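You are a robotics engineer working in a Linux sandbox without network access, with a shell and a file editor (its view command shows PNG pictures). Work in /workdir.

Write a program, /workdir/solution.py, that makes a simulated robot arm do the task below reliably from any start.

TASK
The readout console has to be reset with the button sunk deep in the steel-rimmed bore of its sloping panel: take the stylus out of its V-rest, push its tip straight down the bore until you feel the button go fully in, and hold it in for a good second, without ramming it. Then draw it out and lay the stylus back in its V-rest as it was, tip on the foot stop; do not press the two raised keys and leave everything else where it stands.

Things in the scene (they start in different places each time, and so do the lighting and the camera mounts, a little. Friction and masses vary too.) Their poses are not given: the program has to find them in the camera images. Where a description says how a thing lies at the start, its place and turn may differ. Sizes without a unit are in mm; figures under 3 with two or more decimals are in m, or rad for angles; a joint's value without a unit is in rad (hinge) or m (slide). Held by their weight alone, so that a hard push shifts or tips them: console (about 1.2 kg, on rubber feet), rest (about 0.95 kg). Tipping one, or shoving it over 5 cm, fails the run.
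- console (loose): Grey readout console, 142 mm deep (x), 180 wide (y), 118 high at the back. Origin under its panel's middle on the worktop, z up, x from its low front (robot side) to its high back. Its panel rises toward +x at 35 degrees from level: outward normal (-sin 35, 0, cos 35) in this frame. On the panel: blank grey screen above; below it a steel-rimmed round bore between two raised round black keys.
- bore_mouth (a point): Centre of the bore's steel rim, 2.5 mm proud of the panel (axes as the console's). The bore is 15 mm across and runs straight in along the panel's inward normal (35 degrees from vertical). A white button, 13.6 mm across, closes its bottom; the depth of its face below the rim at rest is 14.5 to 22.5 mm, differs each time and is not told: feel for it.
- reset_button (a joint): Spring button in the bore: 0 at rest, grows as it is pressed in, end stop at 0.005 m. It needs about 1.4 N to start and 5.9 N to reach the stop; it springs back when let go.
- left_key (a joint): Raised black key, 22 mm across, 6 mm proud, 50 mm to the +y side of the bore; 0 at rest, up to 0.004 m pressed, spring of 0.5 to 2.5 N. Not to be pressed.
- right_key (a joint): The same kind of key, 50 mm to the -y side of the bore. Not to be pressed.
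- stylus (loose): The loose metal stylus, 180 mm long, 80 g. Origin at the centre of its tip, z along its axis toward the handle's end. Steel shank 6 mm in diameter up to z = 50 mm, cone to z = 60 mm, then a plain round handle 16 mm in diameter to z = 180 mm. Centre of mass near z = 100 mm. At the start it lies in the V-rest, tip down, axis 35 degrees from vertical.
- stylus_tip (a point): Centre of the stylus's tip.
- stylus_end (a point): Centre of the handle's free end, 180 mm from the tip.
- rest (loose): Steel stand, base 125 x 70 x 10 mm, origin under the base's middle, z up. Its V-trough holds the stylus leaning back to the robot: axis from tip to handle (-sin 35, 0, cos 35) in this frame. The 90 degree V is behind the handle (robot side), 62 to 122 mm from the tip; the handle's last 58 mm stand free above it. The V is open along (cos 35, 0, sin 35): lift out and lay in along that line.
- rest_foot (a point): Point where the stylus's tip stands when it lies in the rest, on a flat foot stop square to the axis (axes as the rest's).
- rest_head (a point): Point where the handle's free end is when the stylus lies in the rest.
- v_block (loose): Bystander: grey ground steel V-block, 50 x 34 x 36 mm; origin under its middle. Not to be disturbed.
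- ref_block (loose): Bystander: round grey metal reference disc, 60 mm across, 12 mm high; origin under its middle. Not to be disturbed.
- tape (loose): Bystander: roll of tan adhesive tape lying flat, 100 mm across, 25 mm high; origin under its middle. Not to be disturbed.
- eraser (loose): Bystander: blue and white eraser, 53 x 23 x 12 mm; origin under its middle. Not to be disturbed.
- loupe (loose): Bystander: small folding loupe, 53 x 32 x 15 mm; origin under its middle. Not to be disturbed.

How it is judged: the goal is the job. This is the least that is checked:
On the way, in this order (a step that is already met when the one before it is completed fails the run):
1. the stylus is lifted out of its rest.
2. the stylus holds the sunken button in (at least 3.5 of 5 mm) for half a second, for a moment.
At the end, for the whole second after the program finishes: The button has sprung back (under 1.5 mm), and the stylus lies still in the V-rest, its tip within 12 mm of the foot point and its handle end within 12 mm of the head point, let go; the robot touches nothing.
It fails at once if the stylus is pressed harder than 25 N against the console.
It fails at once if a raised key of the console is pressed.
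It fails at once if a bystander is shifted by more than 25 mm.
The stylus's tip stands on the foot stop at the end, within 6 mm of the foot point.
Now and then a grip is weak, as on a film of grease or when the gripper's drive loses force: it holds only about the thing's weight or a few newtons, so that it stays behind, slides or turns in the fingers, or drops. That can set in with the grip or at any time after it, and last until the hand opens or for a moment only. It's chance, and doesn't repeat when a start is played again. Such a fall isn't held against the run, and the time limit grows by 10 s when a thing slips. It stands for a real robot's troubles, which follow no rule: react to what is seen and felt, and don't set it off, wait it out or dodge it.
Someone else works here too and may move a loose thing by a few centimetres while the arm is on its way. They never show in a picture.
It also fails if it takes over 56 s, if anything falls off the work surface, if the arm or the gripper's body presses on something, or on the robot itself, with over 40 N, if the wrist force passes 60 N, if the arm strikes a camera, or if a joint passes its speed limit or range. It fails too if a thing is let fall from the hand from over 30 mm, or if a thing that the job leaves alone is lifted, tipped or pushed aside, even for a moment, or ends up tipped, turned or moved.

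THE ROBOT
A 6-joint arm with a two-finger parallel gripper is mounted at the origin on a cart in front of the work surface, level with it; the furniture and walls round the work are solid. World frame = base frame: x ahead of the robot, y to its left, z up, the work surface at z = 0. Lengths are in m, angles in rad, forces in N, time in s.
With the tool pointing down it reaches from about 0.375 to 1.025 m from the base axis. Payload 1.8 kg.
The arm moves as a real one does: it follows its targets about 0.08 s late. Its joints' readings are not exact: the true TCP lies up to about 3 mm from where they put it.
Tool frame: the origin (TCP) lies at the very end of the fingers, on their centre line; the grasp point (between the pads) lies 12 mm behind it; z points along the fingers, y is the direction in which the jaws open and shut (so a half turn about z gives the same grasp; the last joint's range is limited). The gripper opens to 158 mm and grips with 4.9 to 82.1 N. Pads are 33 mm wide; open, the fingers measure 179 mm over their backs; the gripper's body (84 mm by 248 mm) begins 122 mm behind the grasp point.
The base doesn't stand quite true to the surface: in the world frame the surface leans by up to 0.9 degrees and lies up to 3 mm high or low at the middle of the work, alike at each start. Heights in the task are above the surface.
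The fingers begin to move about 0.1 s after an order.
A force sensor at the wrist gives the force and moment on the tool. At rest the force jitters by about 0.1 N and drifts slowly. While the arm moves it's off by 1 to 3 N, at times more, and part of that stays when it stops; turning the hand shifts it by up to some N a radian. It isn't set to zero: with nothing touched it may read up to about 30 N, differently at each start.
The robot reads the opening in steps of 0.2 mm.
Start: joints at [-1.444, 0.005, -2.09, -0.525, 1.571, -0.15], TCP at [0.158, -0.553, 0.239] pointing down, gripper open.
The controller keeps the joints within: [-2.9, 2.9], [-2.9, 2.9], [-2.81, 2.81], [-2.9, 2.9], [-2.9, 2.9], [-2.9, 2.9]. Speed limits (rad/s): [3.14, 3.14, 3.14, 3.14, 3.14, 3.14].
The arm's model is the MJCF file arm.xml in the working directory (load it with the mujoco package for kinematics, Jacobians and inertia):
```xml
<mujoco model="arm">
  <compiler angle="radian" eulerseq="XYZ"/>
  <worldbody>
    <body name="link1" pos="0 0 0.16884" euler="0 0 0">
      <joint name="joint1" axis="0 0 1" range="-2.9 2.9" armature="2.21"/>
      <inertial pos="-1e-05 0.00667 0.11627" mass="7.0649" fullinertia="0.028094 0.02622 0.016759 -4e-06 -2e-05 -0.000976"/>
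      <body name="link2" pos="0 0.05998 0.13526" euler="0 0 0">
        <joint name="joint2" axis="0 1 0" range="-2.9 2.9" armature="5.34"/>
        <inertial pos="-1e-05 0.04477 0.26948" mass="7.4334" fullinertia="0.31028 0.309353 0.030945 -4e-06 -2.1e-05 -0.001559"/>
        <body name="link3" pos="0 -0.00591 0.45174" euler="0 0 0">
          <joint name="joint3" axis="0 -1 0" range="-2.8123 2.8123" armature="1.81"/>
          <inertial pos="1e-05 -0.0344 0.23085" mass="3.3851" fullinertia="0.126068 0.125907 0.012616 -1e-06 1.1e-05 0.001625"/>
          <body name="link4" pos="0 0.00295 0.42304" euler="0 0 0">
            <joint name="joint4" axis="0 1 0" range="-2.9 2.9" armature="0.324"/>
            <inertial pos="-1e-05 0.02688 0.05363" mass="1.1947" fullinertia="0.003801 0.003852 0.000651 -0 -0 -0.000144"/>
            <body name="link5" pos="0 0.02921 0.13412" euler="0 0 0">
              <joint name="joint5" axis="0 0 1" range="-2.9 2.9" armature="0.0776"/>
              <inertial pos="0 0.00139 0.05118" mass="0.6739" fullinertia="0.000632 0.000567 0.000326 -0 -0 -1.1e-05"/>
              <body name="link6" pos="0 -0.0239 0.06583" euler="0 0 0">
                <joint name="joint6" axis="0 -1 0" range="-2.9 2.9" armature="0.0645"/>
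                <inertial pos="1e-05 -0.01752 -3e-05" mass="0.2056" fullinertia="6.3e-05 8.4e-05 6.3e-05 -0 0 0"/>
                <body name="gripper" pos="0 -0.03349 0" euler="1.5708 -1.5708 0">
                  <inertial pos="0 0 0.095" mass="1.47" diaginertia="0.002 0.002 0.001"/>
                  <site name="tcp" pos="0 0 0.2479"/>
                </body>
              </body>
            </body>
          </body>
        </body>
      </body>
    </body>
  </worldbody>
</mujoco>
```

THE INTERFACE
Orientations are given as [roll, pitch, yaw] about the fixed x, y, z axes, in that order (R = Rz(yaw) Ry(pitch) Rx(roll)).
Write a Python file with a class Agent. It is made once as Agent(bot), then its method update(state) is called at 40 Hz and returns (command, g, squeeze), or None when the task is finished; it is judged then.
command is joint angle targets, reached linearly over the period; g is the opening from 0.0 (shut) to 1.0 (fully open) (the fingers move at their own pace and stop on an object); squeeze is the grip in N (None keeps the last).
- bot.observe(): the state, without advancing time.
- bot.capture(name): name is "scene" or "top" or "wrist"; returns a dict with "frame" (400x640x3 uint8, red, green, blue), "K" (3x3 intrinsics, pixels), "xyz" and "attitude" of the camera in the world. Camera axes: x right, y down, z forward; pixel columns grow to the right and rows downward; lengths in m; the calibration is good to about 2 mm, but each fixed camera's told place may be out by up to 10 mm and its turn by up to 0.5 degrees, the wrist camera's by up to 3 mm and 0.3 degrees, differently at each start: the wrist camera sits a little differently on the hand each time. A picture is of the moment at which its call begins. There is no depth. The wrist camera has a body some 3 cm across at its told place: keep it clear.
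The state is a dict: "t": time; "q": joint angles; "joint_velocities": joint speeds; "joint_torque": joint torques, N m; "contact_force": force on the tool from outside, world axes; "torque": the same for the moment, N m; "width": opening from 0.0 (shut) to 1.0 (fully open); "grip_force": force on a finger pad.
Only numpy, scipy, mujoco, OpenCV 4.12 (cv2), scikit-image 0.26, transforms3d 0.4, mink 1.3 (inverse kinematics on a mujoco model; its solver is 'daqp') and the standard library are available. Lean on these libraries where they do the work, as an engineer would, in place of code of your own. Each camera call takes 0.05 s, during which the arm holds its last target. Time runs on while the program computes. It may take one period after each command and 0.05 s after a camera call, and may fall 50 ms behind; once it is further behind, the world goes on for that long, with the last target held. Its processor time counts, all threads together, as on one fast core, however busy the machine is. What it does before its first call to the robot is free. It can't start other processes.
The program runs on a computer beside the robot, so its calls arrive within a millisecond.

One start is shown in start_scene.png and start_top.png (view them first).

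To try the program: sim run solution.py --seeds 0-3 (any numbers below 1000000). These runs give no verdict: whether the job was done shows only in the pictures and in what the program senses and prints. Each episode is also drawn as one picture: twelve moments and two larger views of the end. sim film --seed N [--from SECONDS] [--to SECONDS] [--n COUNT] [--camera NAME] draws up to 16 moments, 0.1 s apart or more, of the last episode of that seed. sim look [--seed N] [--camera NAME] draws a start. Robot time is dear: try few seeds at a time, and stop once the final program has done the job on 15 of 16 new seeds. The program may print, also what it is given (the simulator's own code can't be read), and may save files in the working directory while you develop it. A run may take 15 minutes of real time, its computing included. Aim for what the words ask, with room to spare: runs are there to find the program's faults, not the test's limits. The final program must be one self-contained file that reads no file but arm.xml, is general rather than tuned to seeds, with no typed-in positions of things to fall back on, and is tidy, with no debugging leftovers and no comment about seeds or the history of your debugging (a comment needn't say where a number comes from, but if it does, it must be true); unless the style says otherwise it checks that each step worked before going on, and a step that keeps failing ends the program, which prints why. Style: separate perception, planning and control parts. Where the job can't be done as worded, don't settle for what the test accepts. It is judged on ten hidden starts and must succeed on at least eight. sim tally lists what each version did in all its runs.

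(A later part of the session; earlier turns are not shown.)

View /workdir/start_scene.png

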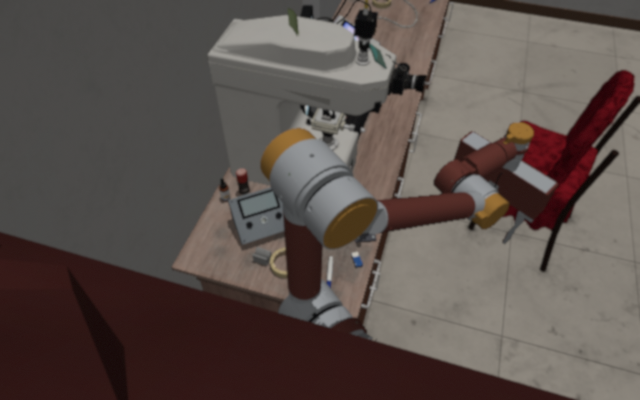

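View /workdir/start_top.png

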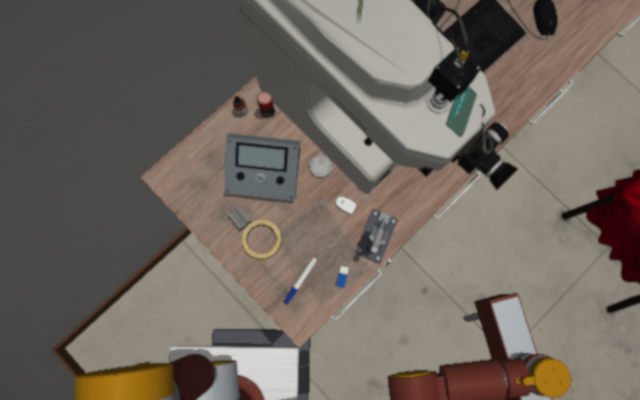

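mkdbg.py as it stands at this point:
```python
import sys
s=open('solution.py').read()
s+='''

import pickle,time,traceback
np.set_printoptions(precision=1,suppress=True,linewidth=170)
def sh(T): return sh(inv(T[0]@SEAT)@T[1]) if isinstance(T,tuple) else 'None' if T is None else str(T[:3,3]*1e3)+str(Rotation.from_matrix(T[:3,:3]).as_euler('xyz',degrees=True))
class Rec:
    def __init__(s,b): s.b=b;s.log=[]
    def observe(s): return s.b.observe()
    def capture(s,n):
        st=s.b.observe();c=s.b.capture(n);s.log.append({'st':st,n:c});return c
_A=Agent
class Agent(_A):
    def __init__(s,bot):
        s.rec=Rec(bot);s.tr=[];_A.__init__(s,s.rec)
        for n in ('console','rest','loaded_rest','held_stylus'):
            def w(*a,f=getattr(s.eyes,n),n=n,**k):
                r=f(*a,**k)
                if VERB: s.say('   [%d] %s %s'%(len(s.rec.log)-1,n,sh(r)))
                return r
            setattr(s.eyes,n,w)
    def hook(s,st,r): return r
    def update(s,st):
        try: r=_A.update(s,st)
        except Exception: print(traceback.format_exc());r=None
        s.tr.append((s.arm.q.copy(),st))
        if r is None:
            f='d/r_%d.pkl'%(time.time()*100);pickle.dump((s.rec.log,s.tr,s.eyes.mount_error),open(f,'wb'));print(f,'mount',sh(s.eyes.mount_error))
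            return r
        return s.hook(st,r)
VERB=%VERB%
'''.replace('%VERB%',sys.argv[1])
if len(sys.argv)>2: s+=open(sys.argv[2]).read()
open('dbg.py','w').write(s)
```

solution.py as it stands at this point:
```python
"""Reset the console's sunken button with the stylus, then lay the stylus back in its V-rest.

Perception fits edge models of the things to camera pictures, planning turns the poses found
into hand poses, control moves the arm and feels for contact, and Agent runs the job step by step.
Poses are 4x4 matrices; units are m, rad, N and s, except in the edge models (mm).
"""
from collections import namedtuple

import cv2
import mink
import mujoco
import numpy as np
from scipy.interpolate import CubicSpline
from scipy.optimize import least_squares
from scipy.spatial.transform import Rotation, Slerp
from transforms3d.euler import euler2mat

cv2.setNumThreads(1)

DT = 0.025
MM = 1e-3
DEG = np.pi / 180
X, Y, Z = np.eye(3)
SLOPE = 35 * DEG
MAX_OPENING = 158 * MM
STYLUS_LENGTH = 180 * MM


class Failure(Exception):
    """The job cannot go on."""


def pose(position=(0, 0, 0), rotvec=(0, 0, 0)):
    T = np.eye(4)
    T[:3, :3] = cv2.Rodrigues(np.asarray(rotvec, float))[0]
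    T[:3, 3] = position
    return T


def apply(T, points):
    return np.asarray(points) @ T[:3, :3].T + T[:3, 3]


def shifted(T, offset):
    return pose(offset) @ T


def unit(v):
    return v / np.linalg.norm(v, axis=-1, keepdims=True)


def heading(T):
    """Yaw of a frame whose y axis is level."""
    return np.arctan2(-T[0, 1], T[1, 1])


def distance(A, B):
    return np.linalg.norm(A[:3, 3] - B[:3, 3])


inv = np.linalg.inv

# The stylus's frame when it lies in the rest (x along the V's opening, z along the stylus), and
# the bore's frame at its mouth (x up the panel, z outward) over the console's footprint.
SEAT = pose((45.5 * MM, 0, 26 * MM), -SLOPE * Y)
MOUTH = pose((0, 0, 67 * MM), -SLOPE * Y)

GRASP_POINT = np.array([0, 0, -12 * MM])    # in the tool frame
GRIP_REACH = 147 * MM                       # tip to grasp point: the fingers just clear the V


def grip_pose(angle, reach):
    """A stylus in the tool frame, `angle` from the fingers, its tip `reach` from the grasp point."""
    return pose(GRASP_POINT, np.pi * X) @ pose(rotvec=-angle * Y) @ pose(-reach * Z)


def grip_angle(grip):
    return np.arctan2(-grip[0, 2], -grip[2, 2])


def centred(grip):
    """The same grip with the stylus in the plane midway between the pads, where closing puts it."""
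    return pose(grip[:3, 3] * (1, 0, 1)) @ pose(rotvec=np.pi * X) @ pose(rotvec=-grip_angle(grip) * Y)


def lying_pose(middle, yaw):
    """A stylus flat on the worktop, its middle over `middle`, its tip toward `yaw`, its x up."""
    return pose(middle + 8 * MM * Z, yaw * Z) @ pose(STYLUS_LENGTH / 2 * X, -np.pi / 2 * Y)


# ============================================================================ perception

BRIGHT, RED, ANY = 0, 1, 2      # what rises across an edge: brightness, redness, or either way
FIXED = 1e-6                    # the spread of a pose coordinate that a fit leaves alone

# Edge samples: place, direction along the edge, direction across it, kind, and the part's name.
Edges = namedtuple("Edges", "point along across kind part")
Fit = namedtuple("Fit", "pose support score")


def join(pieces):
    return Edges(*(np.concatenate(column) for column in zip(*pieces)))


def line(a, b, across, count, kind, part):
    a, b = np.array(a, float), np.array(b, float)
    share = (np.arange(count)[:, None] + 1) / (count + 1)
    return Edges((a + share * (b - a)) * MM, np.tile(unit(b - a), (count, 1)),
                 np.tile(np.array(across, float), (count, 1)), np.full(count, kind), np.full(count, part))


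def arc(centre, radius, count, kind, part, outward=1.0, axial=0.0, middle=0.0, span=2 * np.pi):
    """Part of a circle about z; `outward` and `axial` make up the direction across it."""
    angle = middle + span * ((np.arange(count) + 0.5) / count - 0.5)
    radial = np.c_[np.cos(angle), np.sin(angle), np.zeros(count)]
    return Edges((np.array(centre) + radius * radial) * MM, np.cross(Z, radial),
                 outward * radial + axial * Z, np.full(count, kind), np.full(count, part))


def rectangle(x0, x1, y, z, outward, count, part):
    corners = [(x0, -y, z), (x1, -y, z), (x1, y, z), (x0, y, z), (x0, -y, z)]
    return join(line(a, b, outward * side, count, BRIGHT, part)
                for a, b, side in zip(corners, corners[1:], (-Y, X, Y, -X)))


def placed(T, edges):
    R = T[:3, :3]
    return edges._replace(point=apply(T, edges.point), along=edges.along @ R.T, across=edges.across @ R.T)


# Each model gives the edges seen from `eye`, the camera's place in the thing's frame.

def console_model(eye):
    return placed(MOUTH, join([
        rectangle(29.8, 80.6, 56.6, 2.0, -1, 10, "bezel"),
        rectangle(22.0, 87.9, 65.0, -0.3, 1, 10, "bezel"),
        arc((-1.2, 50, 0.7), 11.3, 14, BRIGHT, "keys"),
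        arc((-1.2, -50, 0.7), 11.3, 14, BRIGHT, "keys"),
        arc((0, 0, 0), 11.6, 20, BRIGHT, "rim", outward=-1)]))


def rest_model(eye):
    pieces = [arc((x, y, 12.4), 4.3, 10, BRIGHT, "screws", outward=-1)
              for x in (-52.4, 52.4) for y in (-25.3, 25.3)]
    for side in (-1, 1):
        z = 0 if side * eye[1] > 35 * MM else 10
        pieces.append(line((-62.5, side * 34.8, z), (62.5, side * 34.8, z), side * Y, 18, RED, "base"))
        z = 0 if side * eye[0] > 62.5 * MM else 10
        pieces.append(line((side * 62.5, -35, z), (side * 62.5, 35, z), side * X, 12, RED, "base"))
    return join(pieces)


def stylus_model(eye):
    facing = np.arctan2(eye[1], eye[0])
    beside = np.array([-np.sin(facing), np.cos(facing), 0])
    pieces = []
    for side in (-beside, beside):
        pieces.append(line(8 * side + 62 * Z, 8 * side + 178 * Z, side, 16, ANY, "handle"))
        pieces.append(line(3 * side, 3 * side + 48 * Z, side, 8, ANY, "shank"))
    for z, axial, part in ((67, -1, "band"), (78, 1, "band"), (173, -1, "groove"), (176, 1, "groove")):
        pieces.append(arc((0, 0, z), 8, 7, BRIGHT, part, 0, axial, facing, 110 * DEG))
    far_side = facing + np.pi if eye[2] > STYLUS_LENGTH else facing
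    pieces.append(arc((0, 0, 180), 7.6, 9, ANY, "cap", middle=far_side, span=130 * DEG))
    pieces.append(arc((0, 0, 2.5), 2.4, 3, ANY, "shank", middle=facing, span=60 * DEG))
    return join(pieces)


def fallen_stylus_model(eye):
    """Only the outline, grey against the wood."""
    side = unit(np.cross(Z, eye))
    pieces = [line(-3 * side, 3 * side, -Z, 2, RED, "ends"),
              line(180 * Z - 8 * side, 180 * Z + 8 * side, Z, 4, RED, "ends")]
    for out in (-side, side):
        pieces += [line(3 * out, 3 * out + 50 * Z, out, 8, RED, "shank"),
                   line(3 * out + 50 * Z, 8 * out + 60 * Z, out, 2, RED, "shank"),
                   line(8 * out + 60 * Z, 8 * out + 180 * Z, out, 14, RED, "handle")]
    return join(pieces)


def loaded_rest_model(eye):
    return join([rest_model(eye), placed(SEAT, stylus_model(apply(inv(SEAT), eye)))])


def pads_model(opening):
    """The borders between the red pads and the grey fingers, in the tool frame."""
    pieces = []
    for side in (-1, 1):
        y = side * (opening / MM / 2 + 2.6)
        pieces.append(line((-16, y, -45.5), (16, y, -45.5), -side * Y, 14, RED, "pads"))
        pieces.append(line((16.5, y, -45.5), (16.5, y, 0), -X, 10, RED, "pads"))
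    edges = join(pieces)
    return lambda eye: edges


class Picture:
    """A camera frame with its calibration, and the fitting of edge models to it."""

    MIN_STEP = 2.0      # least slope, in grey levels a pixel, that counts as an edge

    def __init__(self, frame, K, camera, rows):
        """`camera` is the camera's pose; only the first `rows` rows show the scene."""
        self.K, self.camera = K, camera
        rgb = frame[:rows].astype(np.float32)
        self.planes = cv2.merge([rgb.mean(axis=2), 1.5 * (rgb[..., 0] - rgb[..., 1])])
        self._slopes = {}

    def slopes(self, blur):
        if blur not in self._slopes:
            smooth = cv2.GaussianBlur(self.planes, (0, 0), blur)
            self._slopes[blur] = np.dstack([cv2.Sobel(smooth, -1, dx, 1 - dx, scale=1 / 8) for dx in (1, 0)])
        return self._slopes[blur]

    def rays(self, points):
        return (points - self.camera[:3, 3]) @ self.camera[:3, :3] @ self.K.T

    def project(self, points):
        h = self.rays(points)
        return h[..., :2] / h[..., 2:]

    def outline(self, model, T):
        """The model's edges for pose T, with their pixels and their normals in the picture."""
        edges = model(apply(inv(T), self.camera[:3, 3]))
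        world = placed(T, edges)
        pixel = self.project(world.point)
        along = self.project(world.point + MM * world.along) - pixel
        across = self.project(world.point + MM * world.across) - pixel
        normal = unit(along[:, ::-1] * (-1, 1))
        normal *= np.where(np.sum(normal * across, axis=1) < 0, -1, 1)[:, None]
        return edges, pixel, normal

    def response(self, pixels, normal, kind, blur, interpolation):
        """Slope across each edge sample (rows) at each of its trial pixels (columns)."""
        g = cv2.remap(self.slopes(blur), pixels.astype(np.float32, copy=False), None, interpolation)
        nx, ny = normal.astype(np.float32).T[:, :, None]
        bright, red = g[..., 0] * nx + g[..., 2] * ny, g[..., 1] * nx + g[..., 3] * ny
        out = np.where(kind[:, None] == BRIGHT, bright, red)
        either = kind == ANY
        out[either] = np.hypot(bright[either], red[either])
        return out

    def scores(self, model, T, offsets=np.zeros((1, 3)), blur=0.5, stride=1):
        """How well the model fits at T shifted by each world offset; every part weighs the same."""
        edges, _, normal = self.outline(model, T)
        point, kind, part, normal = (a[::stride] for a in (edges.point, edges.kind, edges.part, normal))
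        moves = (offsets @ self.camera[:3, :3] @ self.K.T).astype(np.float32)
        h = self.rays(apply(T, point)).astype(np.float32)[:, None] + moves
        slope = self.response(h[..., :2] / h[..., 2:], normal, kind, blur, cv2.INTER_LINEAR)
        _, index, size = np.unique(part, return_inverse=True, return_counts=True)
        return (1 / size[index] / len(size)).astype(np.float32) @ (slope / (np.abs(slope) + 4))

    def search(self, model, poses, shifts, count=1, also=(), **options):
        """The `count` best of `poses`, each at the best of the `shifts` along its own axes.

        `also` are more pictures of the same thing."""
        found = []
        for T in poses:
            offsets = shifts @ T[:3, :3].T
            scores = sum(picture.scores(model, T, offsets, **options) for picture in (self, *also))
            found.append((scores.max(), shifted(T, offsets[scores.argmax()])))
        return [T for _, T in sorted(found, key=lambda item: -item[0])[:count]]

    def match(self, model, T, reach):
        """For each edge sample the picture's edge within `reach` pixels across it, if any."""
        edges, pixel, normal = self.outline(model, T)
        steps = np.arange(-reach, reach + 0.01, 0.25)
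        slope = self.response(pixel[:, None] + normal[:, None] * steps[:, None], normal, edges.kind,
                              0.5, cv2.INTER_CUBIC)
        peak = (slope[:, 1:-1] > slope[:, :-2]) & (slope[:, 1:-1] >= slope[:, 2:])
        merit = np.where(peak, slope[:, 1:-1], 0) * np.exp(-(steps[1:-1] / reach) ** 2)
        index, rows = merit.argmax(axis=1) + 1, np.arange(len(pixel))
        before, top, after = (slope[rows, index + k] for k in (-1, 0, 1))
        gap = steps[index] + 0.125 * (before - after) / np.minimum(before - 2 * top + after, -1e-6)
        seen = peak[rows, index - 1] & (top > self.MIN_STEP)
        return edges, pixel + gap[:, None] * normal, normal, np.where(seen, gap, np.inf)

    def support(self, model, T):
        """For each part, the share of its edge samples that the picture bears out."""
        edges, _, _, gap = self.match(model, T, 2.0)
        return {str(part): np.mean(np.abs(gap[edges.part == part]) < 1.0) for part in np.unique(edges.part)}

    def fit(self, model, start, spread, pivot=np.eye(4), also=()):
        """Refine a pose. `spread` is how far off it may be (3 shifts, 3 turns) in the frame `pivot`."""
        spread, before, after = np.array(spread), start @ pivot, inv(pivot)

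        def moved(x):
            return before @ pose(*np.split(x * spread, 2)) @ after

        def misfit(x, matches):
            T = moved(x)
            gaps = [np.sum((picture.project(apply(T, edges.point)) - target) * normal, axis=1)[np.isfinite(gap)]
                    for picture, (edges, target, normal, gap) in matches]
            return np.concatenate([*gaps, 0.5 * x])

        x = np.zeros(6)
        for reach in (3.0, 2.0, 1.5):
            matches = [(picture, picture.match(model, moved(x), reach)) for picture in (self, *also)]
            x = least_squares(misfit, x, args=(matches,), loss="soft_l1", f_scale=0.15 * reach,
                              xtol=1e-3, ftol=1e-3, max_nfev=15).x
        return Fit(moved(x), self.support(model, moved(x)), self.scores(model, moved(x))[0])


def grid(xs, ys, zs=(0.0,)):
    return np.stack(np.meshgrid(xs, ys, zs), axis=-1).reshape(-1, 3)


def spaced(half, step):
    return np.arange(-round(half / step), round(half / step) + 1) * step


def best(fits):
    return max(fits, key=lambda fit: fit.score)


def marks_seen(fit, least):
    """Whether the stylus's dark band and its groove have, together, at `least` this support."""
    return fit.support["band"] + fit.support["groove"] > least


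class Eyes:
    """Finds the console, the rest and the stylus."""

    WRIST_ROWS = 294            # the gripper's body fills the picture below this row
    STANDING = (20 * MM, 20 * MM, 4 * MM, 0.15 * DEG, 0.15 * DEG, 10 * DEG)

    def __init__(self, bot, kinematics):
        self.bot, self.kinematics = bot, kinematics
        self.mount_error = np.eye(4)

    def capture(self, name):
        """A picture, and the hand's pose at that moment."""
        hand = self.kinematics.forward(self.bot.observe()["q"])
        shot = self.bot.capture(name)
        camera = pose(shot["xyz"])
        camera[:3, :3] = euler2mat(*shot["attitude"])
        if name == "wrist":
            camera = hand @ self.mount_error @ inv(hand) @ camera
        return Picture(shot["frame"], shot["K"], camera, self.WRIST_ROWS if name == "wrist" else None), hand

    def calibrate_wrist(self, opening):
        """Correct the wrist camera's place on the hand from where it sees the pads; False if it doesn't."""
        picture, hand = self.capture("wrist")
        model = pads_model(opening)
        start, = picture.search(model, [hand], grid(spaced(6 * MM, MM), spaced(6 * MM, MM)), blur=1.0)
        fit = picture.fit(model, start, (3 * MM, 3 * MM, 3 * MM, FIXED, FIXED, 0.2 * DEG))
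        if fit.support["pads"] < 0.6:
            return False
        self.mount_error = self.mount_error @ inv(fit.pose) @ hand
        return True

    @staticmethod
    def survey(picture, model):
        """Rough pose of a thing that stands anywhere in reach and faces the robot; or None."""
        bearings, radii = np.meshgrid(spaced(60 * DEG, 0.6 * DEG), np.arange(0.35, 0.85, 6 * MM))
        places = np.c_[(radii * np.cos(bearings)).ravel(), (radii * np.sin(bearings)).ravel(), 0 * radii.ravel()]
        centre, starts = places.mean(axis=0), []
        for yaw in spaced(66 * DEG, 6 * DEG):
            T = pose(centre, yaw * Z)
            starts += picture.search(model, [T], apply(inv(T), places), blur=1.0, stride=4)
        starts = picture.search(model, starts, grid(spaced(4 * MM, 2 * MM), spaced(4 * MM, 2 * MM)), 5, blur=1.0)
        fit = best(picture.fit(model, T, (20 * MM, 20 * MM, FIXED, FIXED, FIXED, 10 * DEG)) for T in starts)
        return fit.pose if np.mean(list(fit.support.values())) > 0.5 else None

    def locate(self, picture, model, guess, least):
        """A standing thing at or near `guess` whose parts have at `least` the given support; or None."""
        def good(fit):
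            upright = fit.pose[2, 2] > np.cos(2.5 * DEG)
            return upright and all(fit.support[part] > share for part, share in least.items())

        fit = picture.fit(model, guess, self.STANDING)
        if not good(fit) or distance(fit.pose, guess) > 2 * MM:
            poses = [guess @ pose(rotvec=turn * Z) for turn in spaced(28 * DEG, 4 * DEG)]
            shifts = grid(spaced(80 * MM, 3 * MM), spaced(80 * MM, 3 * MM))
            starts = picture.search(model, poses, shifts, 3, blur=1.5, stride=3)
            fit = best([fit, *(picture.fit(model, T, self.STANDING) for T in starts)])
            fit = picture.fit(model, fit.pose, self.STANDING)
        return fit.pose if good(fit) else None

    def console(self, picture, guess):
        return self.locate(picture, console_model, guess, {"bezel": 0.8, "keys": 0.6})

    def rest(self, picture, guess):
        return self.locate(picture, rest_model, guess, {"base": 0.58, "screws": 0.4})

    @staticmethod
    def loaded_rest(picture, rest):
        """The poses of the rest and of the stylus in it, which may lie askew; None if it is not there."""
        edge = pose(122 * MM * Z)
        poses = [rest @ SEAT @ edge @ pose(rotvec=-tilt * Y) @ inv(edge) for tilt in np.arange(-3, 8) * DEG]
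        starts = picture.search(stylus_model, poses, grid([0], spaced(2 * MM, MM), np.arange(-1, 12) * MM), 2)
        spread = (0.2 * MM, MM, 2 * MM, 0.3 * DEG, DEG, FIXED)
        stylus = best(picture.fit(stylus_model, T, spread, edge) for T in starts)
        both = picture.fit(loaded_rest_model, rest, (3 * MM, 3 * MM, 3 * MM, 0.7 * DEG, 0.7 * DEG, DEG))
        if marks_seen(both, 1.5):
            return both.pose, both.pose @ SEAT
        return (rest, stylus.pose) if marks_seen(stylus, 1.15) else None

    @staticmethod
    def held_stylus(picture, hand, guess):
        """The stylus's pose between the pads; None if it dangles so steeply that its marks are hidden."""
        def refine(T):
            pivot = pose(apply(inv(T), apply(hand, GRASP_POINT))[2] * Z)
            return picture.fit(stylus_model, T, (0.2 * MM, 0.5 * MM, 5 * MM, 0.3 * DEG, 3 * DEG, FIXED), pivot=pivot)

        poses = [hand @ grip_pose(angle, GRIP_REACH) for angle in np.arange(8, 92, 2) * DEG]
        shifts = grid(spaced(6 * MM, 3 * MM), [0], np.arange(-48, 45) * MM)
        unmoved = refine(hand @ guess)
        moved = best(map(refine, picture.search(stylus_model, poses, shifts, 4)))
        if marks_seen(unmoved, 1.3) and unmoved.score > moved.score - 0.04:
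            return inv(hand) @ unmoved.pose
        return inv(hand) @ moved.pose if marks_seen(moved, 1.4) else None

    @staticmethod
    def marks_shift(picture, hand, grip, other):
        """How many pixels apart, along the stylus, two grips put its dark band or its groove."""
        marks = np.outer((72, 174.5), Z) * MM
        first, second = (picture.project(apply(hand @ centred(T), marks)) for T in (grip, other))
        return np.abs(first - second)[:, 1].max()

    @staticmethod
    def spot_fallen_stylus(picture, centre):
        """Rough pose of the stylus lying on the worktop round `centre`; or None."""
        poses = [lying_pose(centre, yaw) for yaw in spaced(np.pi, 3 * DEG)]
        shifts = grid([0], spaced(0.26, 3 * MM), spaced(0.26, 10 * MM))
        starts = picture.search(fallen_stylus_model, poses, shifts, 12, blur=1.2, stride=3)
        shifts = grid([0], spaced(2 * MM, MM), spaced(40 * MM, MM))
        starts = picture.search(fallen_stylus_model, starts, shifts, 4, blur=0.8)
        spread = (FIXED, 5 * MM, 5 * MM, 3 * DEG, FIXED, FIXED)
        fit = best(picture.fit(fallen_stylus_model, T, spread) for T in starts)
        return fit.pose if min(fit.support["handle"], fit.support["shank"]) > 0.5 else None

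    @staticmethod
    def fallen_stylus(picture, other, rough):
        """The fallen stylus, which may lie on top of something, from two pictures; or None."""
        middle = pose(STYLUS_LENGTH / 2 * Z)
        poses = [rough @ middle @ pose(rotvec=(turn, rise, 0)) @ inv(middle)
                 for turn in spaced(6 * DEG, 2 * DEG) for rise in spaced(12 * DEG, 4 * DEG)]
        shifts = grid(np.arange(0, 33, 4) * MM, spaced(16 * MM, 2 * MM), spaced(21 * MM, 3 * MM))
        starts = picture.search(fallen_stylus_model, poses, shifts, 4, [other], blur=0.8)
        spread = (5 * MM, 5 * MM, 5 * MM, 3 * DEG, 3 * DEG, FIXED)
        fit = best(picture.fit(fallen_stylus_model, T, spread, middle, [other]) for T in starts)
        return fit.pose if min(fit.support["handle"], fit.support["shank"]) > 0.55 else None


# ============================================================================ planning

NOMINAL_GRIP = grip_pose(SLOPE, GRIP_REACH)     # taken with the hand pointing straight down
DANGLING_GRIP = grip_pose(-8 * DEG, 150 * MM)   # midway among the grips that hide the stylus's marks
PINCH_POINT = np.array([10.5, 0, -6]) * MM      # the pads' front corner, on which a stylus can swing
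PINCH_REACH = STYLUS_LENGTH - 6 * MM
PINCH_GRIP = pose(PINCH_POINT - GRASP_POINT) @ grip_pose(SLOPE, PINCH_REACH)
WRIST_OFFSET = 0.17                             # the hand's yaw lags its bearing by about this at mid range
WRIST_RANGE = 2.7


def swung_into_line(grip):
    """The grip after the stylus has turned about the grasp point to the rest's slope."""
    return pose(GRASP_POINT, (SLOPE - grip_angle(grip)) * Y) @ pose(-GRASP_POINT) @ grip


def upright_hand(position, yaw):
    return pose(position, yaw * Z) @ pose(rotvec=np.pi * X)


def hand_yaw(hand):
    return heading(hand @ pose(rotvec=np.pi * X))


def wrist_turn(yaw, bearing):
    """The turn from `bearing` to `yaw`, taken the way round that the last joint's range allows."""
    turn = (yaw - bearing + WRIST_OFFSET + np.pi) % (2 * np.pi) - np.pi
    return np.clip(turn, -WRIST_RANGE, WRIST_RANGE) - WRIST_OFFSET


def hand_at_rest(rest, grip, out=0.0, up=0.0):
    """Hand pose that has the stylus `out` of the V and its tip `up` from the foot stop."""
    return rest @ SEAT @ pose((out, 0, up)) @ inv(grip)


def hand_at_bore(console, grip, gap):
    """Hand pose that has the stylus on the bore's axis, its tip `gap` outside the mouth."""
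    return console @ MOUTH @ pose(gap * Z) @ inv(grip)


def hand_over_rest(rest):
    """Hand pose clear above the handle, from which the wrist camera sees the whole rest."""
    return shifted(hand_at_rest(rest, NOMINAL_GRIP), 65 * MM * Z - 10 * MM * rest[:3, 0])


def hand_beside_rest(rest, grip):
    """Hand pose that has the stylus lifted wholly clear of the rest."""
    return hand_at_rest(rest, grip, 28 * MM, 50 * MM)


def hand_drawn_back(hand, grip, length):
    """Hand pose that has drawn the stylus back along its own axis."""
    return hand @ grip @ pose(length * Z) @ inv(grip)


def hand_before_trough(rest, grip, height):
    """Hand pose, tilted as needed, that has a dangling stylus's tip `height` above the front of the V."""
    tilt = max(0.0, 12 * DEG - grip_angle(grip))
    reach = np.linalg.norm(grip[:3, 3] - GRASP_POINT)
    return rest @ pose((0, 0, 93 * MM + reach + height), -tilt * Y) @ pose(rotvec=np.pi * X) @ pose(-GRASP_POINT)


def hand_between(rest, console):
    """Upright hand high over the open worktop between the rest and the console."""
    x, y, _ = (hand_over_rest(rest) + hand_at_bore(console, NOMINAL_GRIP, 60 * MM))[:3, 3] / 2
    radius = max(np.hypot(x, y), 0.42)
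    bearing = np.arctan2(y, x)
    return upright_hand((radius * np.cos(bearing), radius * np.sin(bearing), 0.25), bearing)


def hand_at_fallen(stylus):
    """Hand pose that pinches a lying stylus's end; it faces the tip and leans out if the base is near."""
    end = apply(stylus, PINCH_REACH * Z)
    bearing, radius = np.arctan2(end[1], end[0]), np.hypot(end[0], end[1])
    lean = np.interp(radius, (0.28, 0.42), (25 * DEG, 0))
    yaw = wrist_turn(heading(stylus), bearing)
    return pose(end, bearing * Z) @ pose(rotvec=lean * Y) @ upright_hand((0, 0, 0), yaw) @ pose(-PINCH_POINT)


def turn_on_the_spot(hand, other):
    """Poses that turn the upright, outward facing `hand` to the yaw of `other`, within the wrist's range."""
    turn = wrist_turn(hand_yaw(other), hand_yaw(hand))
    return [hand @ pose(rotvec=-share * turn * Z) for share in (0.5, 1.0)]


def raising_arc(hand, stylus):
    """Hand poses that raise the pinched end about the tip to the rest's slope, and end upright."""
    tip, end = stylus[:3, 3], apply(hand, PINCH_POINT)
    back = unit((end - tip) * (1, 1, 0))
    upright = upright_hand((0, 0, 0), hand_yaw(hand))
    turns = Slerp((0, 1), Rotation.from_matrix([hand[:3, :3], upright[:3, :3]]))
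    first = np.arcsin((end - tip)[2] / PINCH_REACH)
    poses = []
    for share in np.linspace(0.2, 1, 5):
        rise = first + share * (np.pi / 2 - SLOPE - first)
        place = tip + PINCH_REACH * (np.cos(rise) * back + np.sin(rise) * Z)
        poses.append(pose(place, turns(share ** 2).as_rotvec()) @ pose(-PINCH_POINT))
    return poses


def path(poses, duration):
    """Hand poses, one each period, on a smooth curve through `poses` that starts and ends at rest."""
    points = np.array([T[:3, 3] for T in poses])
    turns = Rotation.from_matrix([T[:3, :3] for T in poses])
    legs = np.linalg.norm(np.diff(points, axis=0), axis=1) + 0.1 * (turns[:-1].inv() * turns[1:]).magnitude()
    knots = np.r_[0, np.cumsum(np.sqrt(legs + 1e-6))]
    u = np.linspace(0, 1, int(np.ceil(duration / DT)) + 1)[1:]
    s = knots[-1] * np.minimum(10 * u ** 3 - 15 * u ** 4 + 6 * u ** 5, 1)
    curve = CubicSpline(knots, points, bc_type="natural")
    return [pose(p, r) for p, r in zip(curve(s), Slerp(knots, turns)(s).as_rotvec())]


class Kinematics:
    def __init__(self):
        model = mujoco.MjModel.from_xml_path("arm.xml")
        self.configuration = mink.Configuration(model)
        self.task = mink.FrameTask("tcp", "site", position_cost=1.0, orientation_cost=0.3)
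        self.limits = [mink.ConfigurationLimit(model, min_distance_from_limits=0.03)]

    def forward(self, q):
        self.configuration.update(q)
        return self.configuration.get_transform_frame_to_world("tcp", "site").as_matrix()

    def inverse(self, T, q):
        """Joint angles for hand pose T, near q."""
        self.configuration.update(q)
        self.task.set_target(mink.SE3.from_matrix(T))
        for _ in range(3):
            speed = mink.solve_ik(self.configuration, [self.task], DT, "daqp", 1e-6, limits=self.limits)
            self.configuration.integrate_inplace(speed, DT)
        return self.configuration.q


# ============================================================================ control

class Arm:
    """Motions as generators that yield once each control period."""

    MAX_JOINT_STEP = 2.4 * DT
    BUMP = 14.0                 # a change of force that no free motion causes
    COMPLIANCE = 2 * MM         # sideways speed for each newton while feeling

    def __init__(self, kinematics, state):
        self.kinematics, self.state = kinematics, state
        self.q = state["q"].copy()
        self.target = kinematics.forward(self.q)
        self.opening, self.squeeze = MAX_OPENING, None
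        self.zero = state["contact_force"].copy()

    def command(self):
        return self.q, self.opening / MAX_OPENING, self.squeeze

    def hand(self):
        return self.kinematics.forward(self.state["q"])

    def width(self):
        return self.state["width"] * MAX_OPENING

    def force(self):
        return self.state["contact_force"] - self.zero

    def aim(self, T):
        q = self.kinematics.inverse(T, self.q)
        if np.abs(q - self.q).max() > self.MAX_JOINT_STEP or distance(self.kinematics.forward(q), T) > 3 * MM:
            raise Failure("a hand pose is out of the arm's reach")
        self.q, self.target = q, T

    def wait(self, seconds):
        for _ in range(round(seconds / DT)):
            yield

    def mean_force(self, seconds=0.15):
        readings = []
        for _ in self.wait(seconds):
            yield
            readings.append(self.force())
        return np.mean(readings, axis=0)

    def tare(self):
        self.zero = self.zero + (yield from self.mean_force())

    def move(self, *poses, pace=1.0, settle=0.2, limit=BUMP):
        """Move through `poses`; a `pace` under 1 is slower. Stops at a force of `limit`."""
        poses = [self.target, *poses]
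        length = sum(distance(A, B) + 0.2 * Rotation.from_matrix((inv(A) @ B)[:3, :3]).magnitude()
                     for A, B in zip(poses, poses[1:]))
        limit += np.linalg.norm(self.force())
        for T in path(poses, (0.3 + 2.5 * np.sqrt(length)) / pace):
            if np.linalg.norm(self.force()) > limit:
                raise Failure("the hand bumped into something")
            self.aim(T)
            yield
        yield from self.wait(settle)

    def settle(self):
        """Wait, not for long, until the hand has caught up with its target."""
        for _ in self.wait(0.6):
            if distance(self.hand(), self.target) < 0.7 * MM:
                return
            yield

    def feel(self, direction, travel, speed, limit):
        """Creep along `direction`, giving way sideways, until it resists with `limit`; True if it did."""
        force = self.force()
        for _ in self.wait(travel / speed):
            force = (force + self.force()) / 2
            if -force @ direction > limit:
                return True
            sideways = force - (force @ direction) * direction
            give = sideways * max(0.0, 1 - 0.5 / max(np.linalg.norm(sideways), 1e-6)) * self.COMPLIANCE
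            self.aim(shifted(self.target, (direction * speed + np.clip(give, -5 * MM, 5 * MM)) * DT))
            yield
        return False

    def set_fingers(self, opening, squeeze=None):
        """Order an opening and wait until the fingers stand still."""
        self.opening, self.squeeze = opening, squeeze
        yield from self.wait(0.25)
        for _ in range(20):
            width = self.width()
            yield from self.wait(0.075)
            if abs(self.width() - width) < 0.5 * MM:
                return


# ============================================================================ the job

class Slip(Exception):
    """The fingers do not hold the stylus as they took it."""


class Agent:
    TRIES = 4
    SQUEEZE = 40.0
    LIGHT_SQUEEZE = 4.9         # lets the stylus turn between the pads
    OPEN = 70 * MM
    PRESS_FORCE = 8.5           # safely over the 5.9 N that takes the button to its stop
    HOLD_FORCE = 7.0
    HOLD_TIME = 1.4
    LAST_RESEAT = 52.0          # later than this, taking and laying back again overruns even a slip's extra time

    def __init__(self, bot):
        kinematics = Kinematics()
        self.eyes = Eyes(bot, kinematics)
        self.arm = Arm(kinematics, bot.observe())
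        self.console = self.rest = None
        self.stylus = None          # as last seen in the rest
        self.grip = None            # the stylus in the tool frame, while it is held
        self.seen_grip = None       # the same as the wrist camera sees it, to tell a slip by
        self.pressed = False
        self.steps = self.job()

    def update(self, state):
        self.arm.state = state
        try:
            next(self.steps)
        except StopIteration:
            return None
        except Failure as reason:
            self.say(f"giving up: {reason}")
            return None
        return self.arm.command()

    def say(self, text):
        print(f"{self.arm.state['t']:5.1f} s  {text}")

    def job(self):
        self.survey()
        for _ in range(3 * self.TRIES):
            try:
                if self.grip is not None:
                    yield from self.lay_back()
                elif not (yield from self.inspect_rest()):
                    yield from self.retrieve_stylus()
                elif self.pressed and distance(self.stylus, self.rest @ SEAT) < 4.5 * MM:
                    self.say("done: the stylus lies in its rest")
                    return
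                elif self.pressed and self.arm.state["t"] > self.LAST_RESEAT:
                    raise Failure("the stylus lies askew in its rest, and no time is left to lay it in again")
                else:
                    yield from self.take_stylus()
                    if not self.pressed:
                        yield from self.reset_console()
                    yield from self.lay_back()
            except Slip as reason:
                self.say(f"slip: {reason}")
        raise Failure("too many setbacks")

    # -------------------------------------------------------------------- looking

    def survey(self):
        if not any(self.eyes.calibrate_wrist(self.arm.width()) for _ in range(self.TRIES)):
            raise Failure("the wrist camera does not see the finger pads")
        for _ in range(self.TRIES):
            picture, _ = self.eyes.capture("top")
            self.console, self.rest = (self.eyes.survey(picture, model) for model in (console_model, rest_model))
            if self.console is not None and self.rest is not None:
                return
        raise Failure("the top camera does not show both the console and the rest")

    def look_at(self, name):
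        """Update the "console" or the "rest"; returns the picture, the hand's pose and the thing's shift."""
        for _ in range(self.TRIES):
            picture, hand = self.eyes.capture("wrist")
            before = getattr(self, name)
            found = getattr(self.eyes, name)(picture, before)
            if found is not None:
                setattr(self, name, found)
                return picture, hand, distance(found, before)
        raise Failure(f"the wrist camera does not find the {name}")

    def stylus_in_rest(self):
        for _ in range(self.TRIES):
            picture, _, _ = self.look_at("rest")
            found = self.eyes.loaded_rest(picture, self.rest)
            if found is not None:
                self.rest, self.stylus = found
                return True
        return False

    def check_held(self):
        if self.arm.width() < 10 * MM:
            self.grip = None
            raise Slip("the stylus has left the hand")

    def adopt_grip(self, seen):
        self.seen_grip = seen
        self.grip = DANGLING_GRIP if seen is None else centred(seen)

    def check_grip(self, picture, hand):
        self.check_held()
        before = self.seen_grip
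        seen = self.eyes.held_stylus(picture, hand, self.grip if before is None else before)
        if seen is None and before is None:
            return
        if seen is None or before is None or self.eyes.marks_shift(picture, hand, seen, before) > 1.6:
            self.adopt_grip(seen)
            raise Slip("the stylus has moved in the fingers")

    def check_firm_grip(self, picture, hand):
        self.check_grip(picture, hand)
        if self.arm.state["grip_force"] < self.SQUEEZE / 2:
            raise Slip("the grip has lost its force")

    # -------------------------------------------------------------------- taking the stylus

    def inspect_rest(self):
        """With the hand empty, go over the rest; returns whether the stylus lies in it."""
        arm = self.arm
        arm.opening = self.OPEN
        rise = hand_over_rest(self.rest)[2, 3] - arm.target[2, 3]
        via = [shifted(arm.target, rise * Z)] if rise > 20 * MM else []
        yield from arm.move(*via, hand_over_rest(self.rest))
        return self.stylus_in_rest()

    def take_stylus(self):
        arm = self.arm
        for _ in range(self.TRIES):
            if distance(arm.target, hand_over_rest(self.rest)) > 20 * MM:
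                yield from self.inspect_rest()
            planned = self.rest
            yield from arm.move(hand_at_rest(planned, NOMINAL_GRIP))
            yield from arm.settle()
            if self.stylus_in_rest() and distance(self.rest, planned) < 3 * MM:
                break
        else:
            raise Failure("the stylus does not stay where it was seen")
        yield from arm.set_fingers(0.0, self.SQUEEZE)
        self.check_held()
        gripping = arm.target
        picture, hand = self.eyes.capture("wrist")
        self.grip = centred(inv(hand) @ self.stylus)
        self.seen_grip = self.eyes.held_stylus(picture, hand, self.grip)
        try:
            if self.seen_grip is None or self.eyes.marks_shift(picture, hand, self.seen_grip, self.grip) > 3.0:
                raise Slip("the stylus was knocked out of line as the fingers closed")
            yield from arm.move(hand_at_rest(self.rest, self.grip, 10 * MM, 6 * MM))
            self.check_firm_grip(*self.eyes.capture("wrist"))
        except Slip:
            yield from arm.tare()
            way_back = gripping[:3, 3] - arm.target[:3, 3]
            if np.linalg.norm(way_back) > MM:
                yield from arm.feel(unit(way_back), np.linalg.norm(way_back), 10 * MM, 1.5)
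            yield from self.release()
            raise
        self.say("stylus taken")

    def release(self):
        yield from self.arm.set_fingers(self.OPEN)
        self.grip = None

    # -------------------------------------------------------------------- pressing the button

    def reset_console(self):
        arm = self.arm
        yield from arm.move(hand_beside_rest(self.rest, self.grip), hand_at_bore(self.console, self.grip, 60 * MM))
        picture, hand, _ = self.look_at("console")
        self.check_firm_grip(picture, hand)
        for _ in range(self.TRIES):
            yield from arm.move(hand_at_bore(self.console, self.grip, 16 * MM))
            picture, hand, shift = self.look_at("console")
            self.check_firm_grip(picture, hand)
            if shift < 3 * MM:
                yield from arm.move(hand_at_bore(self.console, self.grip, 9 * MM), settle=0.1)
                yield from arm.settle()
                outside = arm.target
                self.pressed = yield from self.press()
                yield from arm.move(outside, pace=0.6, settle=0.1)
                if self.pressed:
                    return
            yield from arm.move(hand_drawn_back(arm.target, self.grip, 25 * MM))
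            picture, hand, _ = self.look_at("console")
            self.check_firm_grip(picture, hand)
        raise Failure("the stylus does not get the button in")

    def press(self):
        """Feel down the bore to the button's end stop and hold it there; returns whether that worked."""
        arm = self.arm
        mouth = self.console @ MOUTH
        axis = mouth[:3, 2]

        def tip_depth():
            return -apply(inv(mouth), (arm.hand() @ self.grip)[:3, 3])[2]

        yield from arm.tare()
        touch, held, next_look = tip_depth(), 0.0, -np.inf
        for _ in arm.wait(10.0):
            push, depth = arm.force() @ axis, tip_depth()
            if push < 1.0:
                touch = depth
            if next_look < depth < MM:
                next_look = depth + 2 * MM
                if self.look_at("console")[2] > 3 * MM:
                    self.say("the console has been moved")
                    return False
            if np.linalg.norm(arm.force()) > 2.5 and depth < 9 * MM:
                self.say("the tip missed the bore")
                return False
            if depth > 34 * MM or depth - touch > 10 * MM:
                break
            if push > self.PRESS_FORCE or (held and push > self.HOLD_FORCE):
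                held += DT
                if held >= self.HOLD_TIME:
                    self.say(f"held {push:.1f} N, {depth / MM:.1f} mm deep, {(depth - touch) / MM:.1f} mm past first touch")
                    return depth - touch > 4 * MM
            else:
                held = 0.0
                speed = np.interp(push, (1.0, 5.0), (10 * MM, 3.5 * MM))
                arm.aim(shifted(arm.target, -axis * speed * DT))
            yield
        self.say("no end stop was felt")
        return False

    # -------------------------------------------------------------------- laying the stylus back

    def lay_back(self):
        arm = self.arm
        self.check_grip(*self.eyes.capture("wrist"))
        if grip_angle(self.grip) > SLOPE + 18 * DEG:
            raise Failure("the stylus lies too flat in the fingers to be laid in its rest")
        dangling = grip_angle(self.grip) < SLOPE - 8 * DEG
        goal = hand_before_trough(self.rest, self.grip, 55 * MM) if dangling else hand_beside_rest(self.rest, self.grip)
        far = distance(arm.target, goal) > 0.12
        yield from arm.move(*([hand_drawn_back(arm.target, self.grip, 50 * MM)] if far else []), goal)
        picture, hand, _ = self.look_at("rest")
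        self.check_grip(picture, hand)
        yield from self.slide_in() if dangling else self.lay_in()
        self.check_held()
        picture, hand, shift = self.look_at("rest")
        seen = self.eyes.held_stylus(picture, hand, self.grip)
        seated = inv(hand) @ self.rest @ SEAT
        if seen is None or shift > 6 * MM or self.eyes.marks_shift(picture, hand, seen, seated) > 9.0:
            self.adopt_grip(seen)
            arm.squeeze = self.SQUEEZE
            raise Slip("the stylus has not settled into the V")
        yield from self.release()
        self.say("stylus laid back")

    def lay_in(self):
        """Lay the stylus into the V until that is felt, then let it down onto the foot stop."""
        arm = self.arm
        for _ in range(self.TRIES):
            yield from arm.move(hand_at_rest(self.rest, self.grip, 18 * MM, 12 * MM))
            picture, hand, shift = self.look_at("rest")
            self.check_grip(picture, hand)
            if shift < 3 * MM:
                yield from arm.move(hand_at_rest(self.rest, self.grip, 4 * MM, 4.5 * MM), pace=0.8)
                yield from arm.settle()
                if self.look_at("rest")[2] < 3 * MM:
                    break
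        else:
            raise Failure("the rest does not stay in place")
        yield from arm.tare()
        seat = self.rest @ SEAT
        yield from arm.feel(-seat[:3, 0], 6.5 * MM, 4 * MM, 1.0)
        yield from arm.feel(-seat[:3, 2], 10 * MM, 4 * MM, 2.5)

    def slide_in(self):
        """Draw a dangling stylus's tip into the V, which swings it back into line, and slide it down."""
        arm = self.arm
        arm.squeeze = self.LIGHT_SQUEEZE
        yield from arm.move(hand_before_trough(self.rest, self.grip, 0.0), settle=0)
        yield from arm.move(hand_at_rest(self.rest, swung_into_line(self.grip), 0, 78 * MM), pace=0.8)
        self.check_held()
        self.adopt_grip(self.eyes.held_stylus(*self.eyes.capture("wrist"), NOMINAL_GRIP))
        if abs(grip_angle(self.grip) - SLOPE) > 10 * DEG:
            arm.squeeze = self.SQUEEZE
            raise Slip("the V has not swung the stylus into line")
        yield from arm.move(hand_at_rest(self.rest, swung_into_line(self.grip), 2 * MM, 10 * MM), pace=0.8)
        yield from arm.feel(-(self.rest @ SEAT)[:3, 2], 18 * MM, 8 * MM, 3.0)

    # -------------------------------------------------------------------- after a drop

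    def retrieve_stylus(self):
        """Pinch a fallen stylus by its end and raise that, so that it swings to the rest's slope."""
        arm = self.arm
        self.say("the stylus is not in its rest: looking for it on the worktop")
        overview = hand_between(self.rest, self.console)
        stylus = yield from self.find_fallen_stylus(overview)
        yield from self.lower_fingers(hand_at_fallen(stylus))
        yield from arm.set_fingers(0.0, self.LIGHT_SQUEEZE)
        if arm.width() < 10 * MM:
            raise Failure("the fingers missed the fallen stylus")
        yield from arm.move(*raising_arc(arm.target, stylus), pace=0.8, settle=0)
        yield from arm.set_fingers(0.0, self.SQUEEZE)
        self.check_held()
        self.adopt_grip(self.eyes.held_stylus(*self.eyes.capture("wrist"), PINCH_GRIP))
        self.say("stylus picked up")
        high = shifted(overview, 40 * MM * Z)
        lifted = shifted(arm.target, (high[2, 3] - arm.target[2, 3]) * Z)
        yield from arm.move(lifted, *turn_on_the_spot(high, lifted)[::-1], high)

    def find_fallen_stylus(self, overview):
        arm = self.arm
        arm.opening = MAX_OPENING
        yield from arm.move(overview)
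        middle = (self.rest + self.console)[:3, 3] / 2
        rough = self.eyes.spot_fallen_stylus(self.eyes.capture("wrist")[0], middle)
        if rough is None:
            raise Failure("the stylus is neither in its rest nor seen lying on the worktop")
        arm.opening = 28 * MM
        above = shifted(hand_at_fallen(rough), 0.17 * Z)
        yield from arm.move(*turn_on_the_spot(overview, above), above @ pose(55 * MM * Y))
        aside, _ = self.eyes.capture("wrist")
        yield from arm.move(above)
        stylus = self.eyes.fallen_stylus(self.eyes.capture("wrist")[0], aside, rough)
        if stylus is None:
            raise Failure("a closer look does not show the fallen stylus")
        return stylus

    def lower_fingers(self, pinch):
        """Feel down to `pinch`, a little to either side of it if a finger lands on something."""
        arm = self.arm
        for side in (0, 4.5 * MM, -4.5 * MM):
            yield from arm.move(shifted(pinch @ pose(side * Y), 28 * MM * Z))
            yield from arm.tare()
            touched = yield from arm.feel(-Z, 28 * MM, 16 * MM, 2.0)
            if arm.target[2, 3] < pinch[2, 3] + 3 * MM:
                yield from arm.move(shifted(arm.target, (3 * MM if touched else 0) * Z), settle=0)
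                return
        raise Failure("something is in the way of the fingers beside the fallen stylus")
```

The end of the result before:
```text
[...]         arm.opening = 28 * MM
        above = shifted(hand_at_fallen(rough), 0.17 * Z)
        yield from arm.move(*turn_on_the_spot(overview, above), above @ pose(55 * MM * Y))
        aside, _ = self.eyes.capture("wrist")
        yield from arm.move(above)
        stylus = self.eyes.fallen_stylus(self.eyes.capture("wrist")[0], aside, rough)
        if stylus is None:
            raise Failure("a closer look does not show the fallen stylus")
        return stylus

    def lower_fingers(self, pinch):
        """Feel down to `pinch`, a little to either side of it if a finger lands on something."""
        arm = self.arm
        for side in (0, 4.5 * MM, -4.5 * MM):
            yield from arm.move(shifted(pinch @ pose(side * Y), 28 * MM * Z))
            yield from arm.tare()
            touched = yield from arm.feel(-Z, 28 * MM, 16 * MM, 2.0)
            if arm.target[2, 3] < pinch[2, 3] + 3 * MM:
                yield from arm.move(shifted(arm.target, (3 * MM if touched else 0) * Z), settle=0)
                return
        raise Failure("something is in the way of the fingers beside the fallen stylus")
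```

```bash
cd /workdir; python - <<'E'
s=open('solution.py').read()
s=s.replace("LAST_RESEAT = 52.0          # later than this, taking and laying back again overruns even a slip's extra time","LAST_RESEAT = 54.0          # the latest time at which to take the stylus again just to lay it straighter")
open('solution.py','w').write(s)
E
cat > hC.py <<'E'

def hook(s,st,r):
    if not hasattr(s,'w'): s.w=0
    if s.w==0 and st['t']>12.3: s.w=1
    if s.w==1 and r[1]>.2: s.w=2
    if s.w==1: return r[0],15.98/158,4.9
    return r
Agent.hook=hook
E
python mkdbg.py 1 hC.py; sim run dbg.py --seeds 10 | grep -v "\] rest\|\] console"; python mkdbg.py 1 hB.py; sim run dbg.py --seeds 11 | grep -v "\] rest\|\] console"
```

```text
seed 10: ran (49.64 s, 2.37 s of it while the program computed)
  peaks (forces smoothed over 0.04 s; joint_speed as a share of its limit): {'wrist_N': 10.67, 'joint_speed': 0.36}
  printed:
      3.2 s     [2] loaded_rest [0. 0. 0.][ 0.  0. -0.]
      4.6 s     [3] loaded_rest [0. 0. 0.][ 0.  0. -0.]
      5.1 s     [4] held_stylus [ 85.3  -0.5 106.1][-179.9   35.1    0. ]
      6.0 s     [5] held_stylus [ 85.1  -0.5 106.5][-179.9   35.    -0. ]
      6.0 s  stylus taken
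      8.3 s     [6] held_stylus [ 85.3  -0.2 106. ][-180.    35.1    0. ]
      9.7 s     [7] held_stylus [ 85.   -0.  106.2][180.  35.   0.]
     15.2 s  no end stop was felt
     17.5 s     [13] held_stylus [ 80.5  -0.3 101.9][-179.9   35.2   -0. ]
     17.5 s  slip: the stylus has moved in the fingers
     17.5 s     [14] held_stylus [ 80.5  -0.2 101.8][-180.    35.3   -0. ]
     19.9 s     [15] held_stylus [ 80.5  -0.5 101.6][-179.9   35.3   -0. ]
     21.1 s     [16] held_stylus [ 80.2  -0.1 101.9][179.9  35.1  -0. ]
     24.2 s     [18] held_stylus [82.9 -0.4 99.9][-180.    36.6    0. ]
     24.9 s  stylus laid back
     26.1 s     [19] loaded_rest [-0. -0. -0.][-0.  0.  0.]
     27.4 s     [20] loaded_rest [ 0. -0.  0.][ 0.  0. -0.]
     27.9 s     [21] held_stylus [ 86.   -0.5 106.4][-179.9   35.5    0. ]
     28.8 s     [22] held_stylus [ 86.2   0.2 106.4][179.8  35.6   0. ]
     28.8 s  stylus taken
     31.1 s     [23] held_stylus [ 86.1  -0.3 106.4][-179.9   35.5    0. ]
     32.2 s     [24] held_stylus [ 86.3   0.  106.2][179.9  35.6   0. ]
     38.3 s  held 11.4 N, 21.2 mm deep, 5.5 mm past first touch
     39.6 s     [30] held_stylus [ 85.8   0.  106.5][179.9  35.4   0. ]
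     41.9 s     [31] held_stylus [ 85.6  -0.4 107. ][-179.9   35.2    0. ]
     43.0 s     [32] held_stylus [ 87.9   0.2 111.8][179.4  37.6   0. ]
     46.5 s     [34] held_stylus [ 86.1  -0.7 106.6][-179.8   35.5    0. ]
     47.1 s  stylus laid back
     48.3 s     [35] loaded_rest [-0. -0.  0.][-0.  0.  0.]
     48.3 s  done: the stylus lies in its rest
    d/r_179922018859.pkl mount [ 2.5  1.3 -2.6][-0.   0.   0.3]
seed 10 drawn, picture: /workdir/pics/film_32_10.png
1 run
seed 11: ran (22.28 s, 1.53 s of it while the program computed)
  peaks (forces smoothed over 0.04 s; joint_speed as a share of its limit): {'wrist_N': 10.01, 'joint_speed': 0.39}
  printed:
      3.0 s     [2] loaded_rest [ 0. -0.  0.][0. 0. 0.]
      4.3 s     [3] loaded_rest [-0. -0. -0.][0. 0. 0.]
      4.8 s     [4] held_stylus [ 85.3  -0.3 106.8][-179.9   35.2    0. ]
      5.7 s     [5] held_stylus [ 85.    0.3 106.9][179.9  35.1   0. ]
      5.7 s  stylus taken
      7.7 s  slip: the stylus has left the hand
      9.6 s     [7] loaded_rest None
      9.6 s     [8] loaded_rest None
      9.6 s     [9] loaded_rest None
      9.6 s     [10] loaded_rest None
      9.6 s  the stylus is not in its rest: looking for it on the worktop
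     21.0 s  giving up: something is in the way of the fingers beside the fallen stylus
    d/r_179922026510.pkl mount [ 3.3 -2.  -2.3][ 0.   0.  -0.1]
seed 11 drawn, picture: /workdir/pics/film_33_11.png
1 run
```

View /workdir/pics/film_33_11.png

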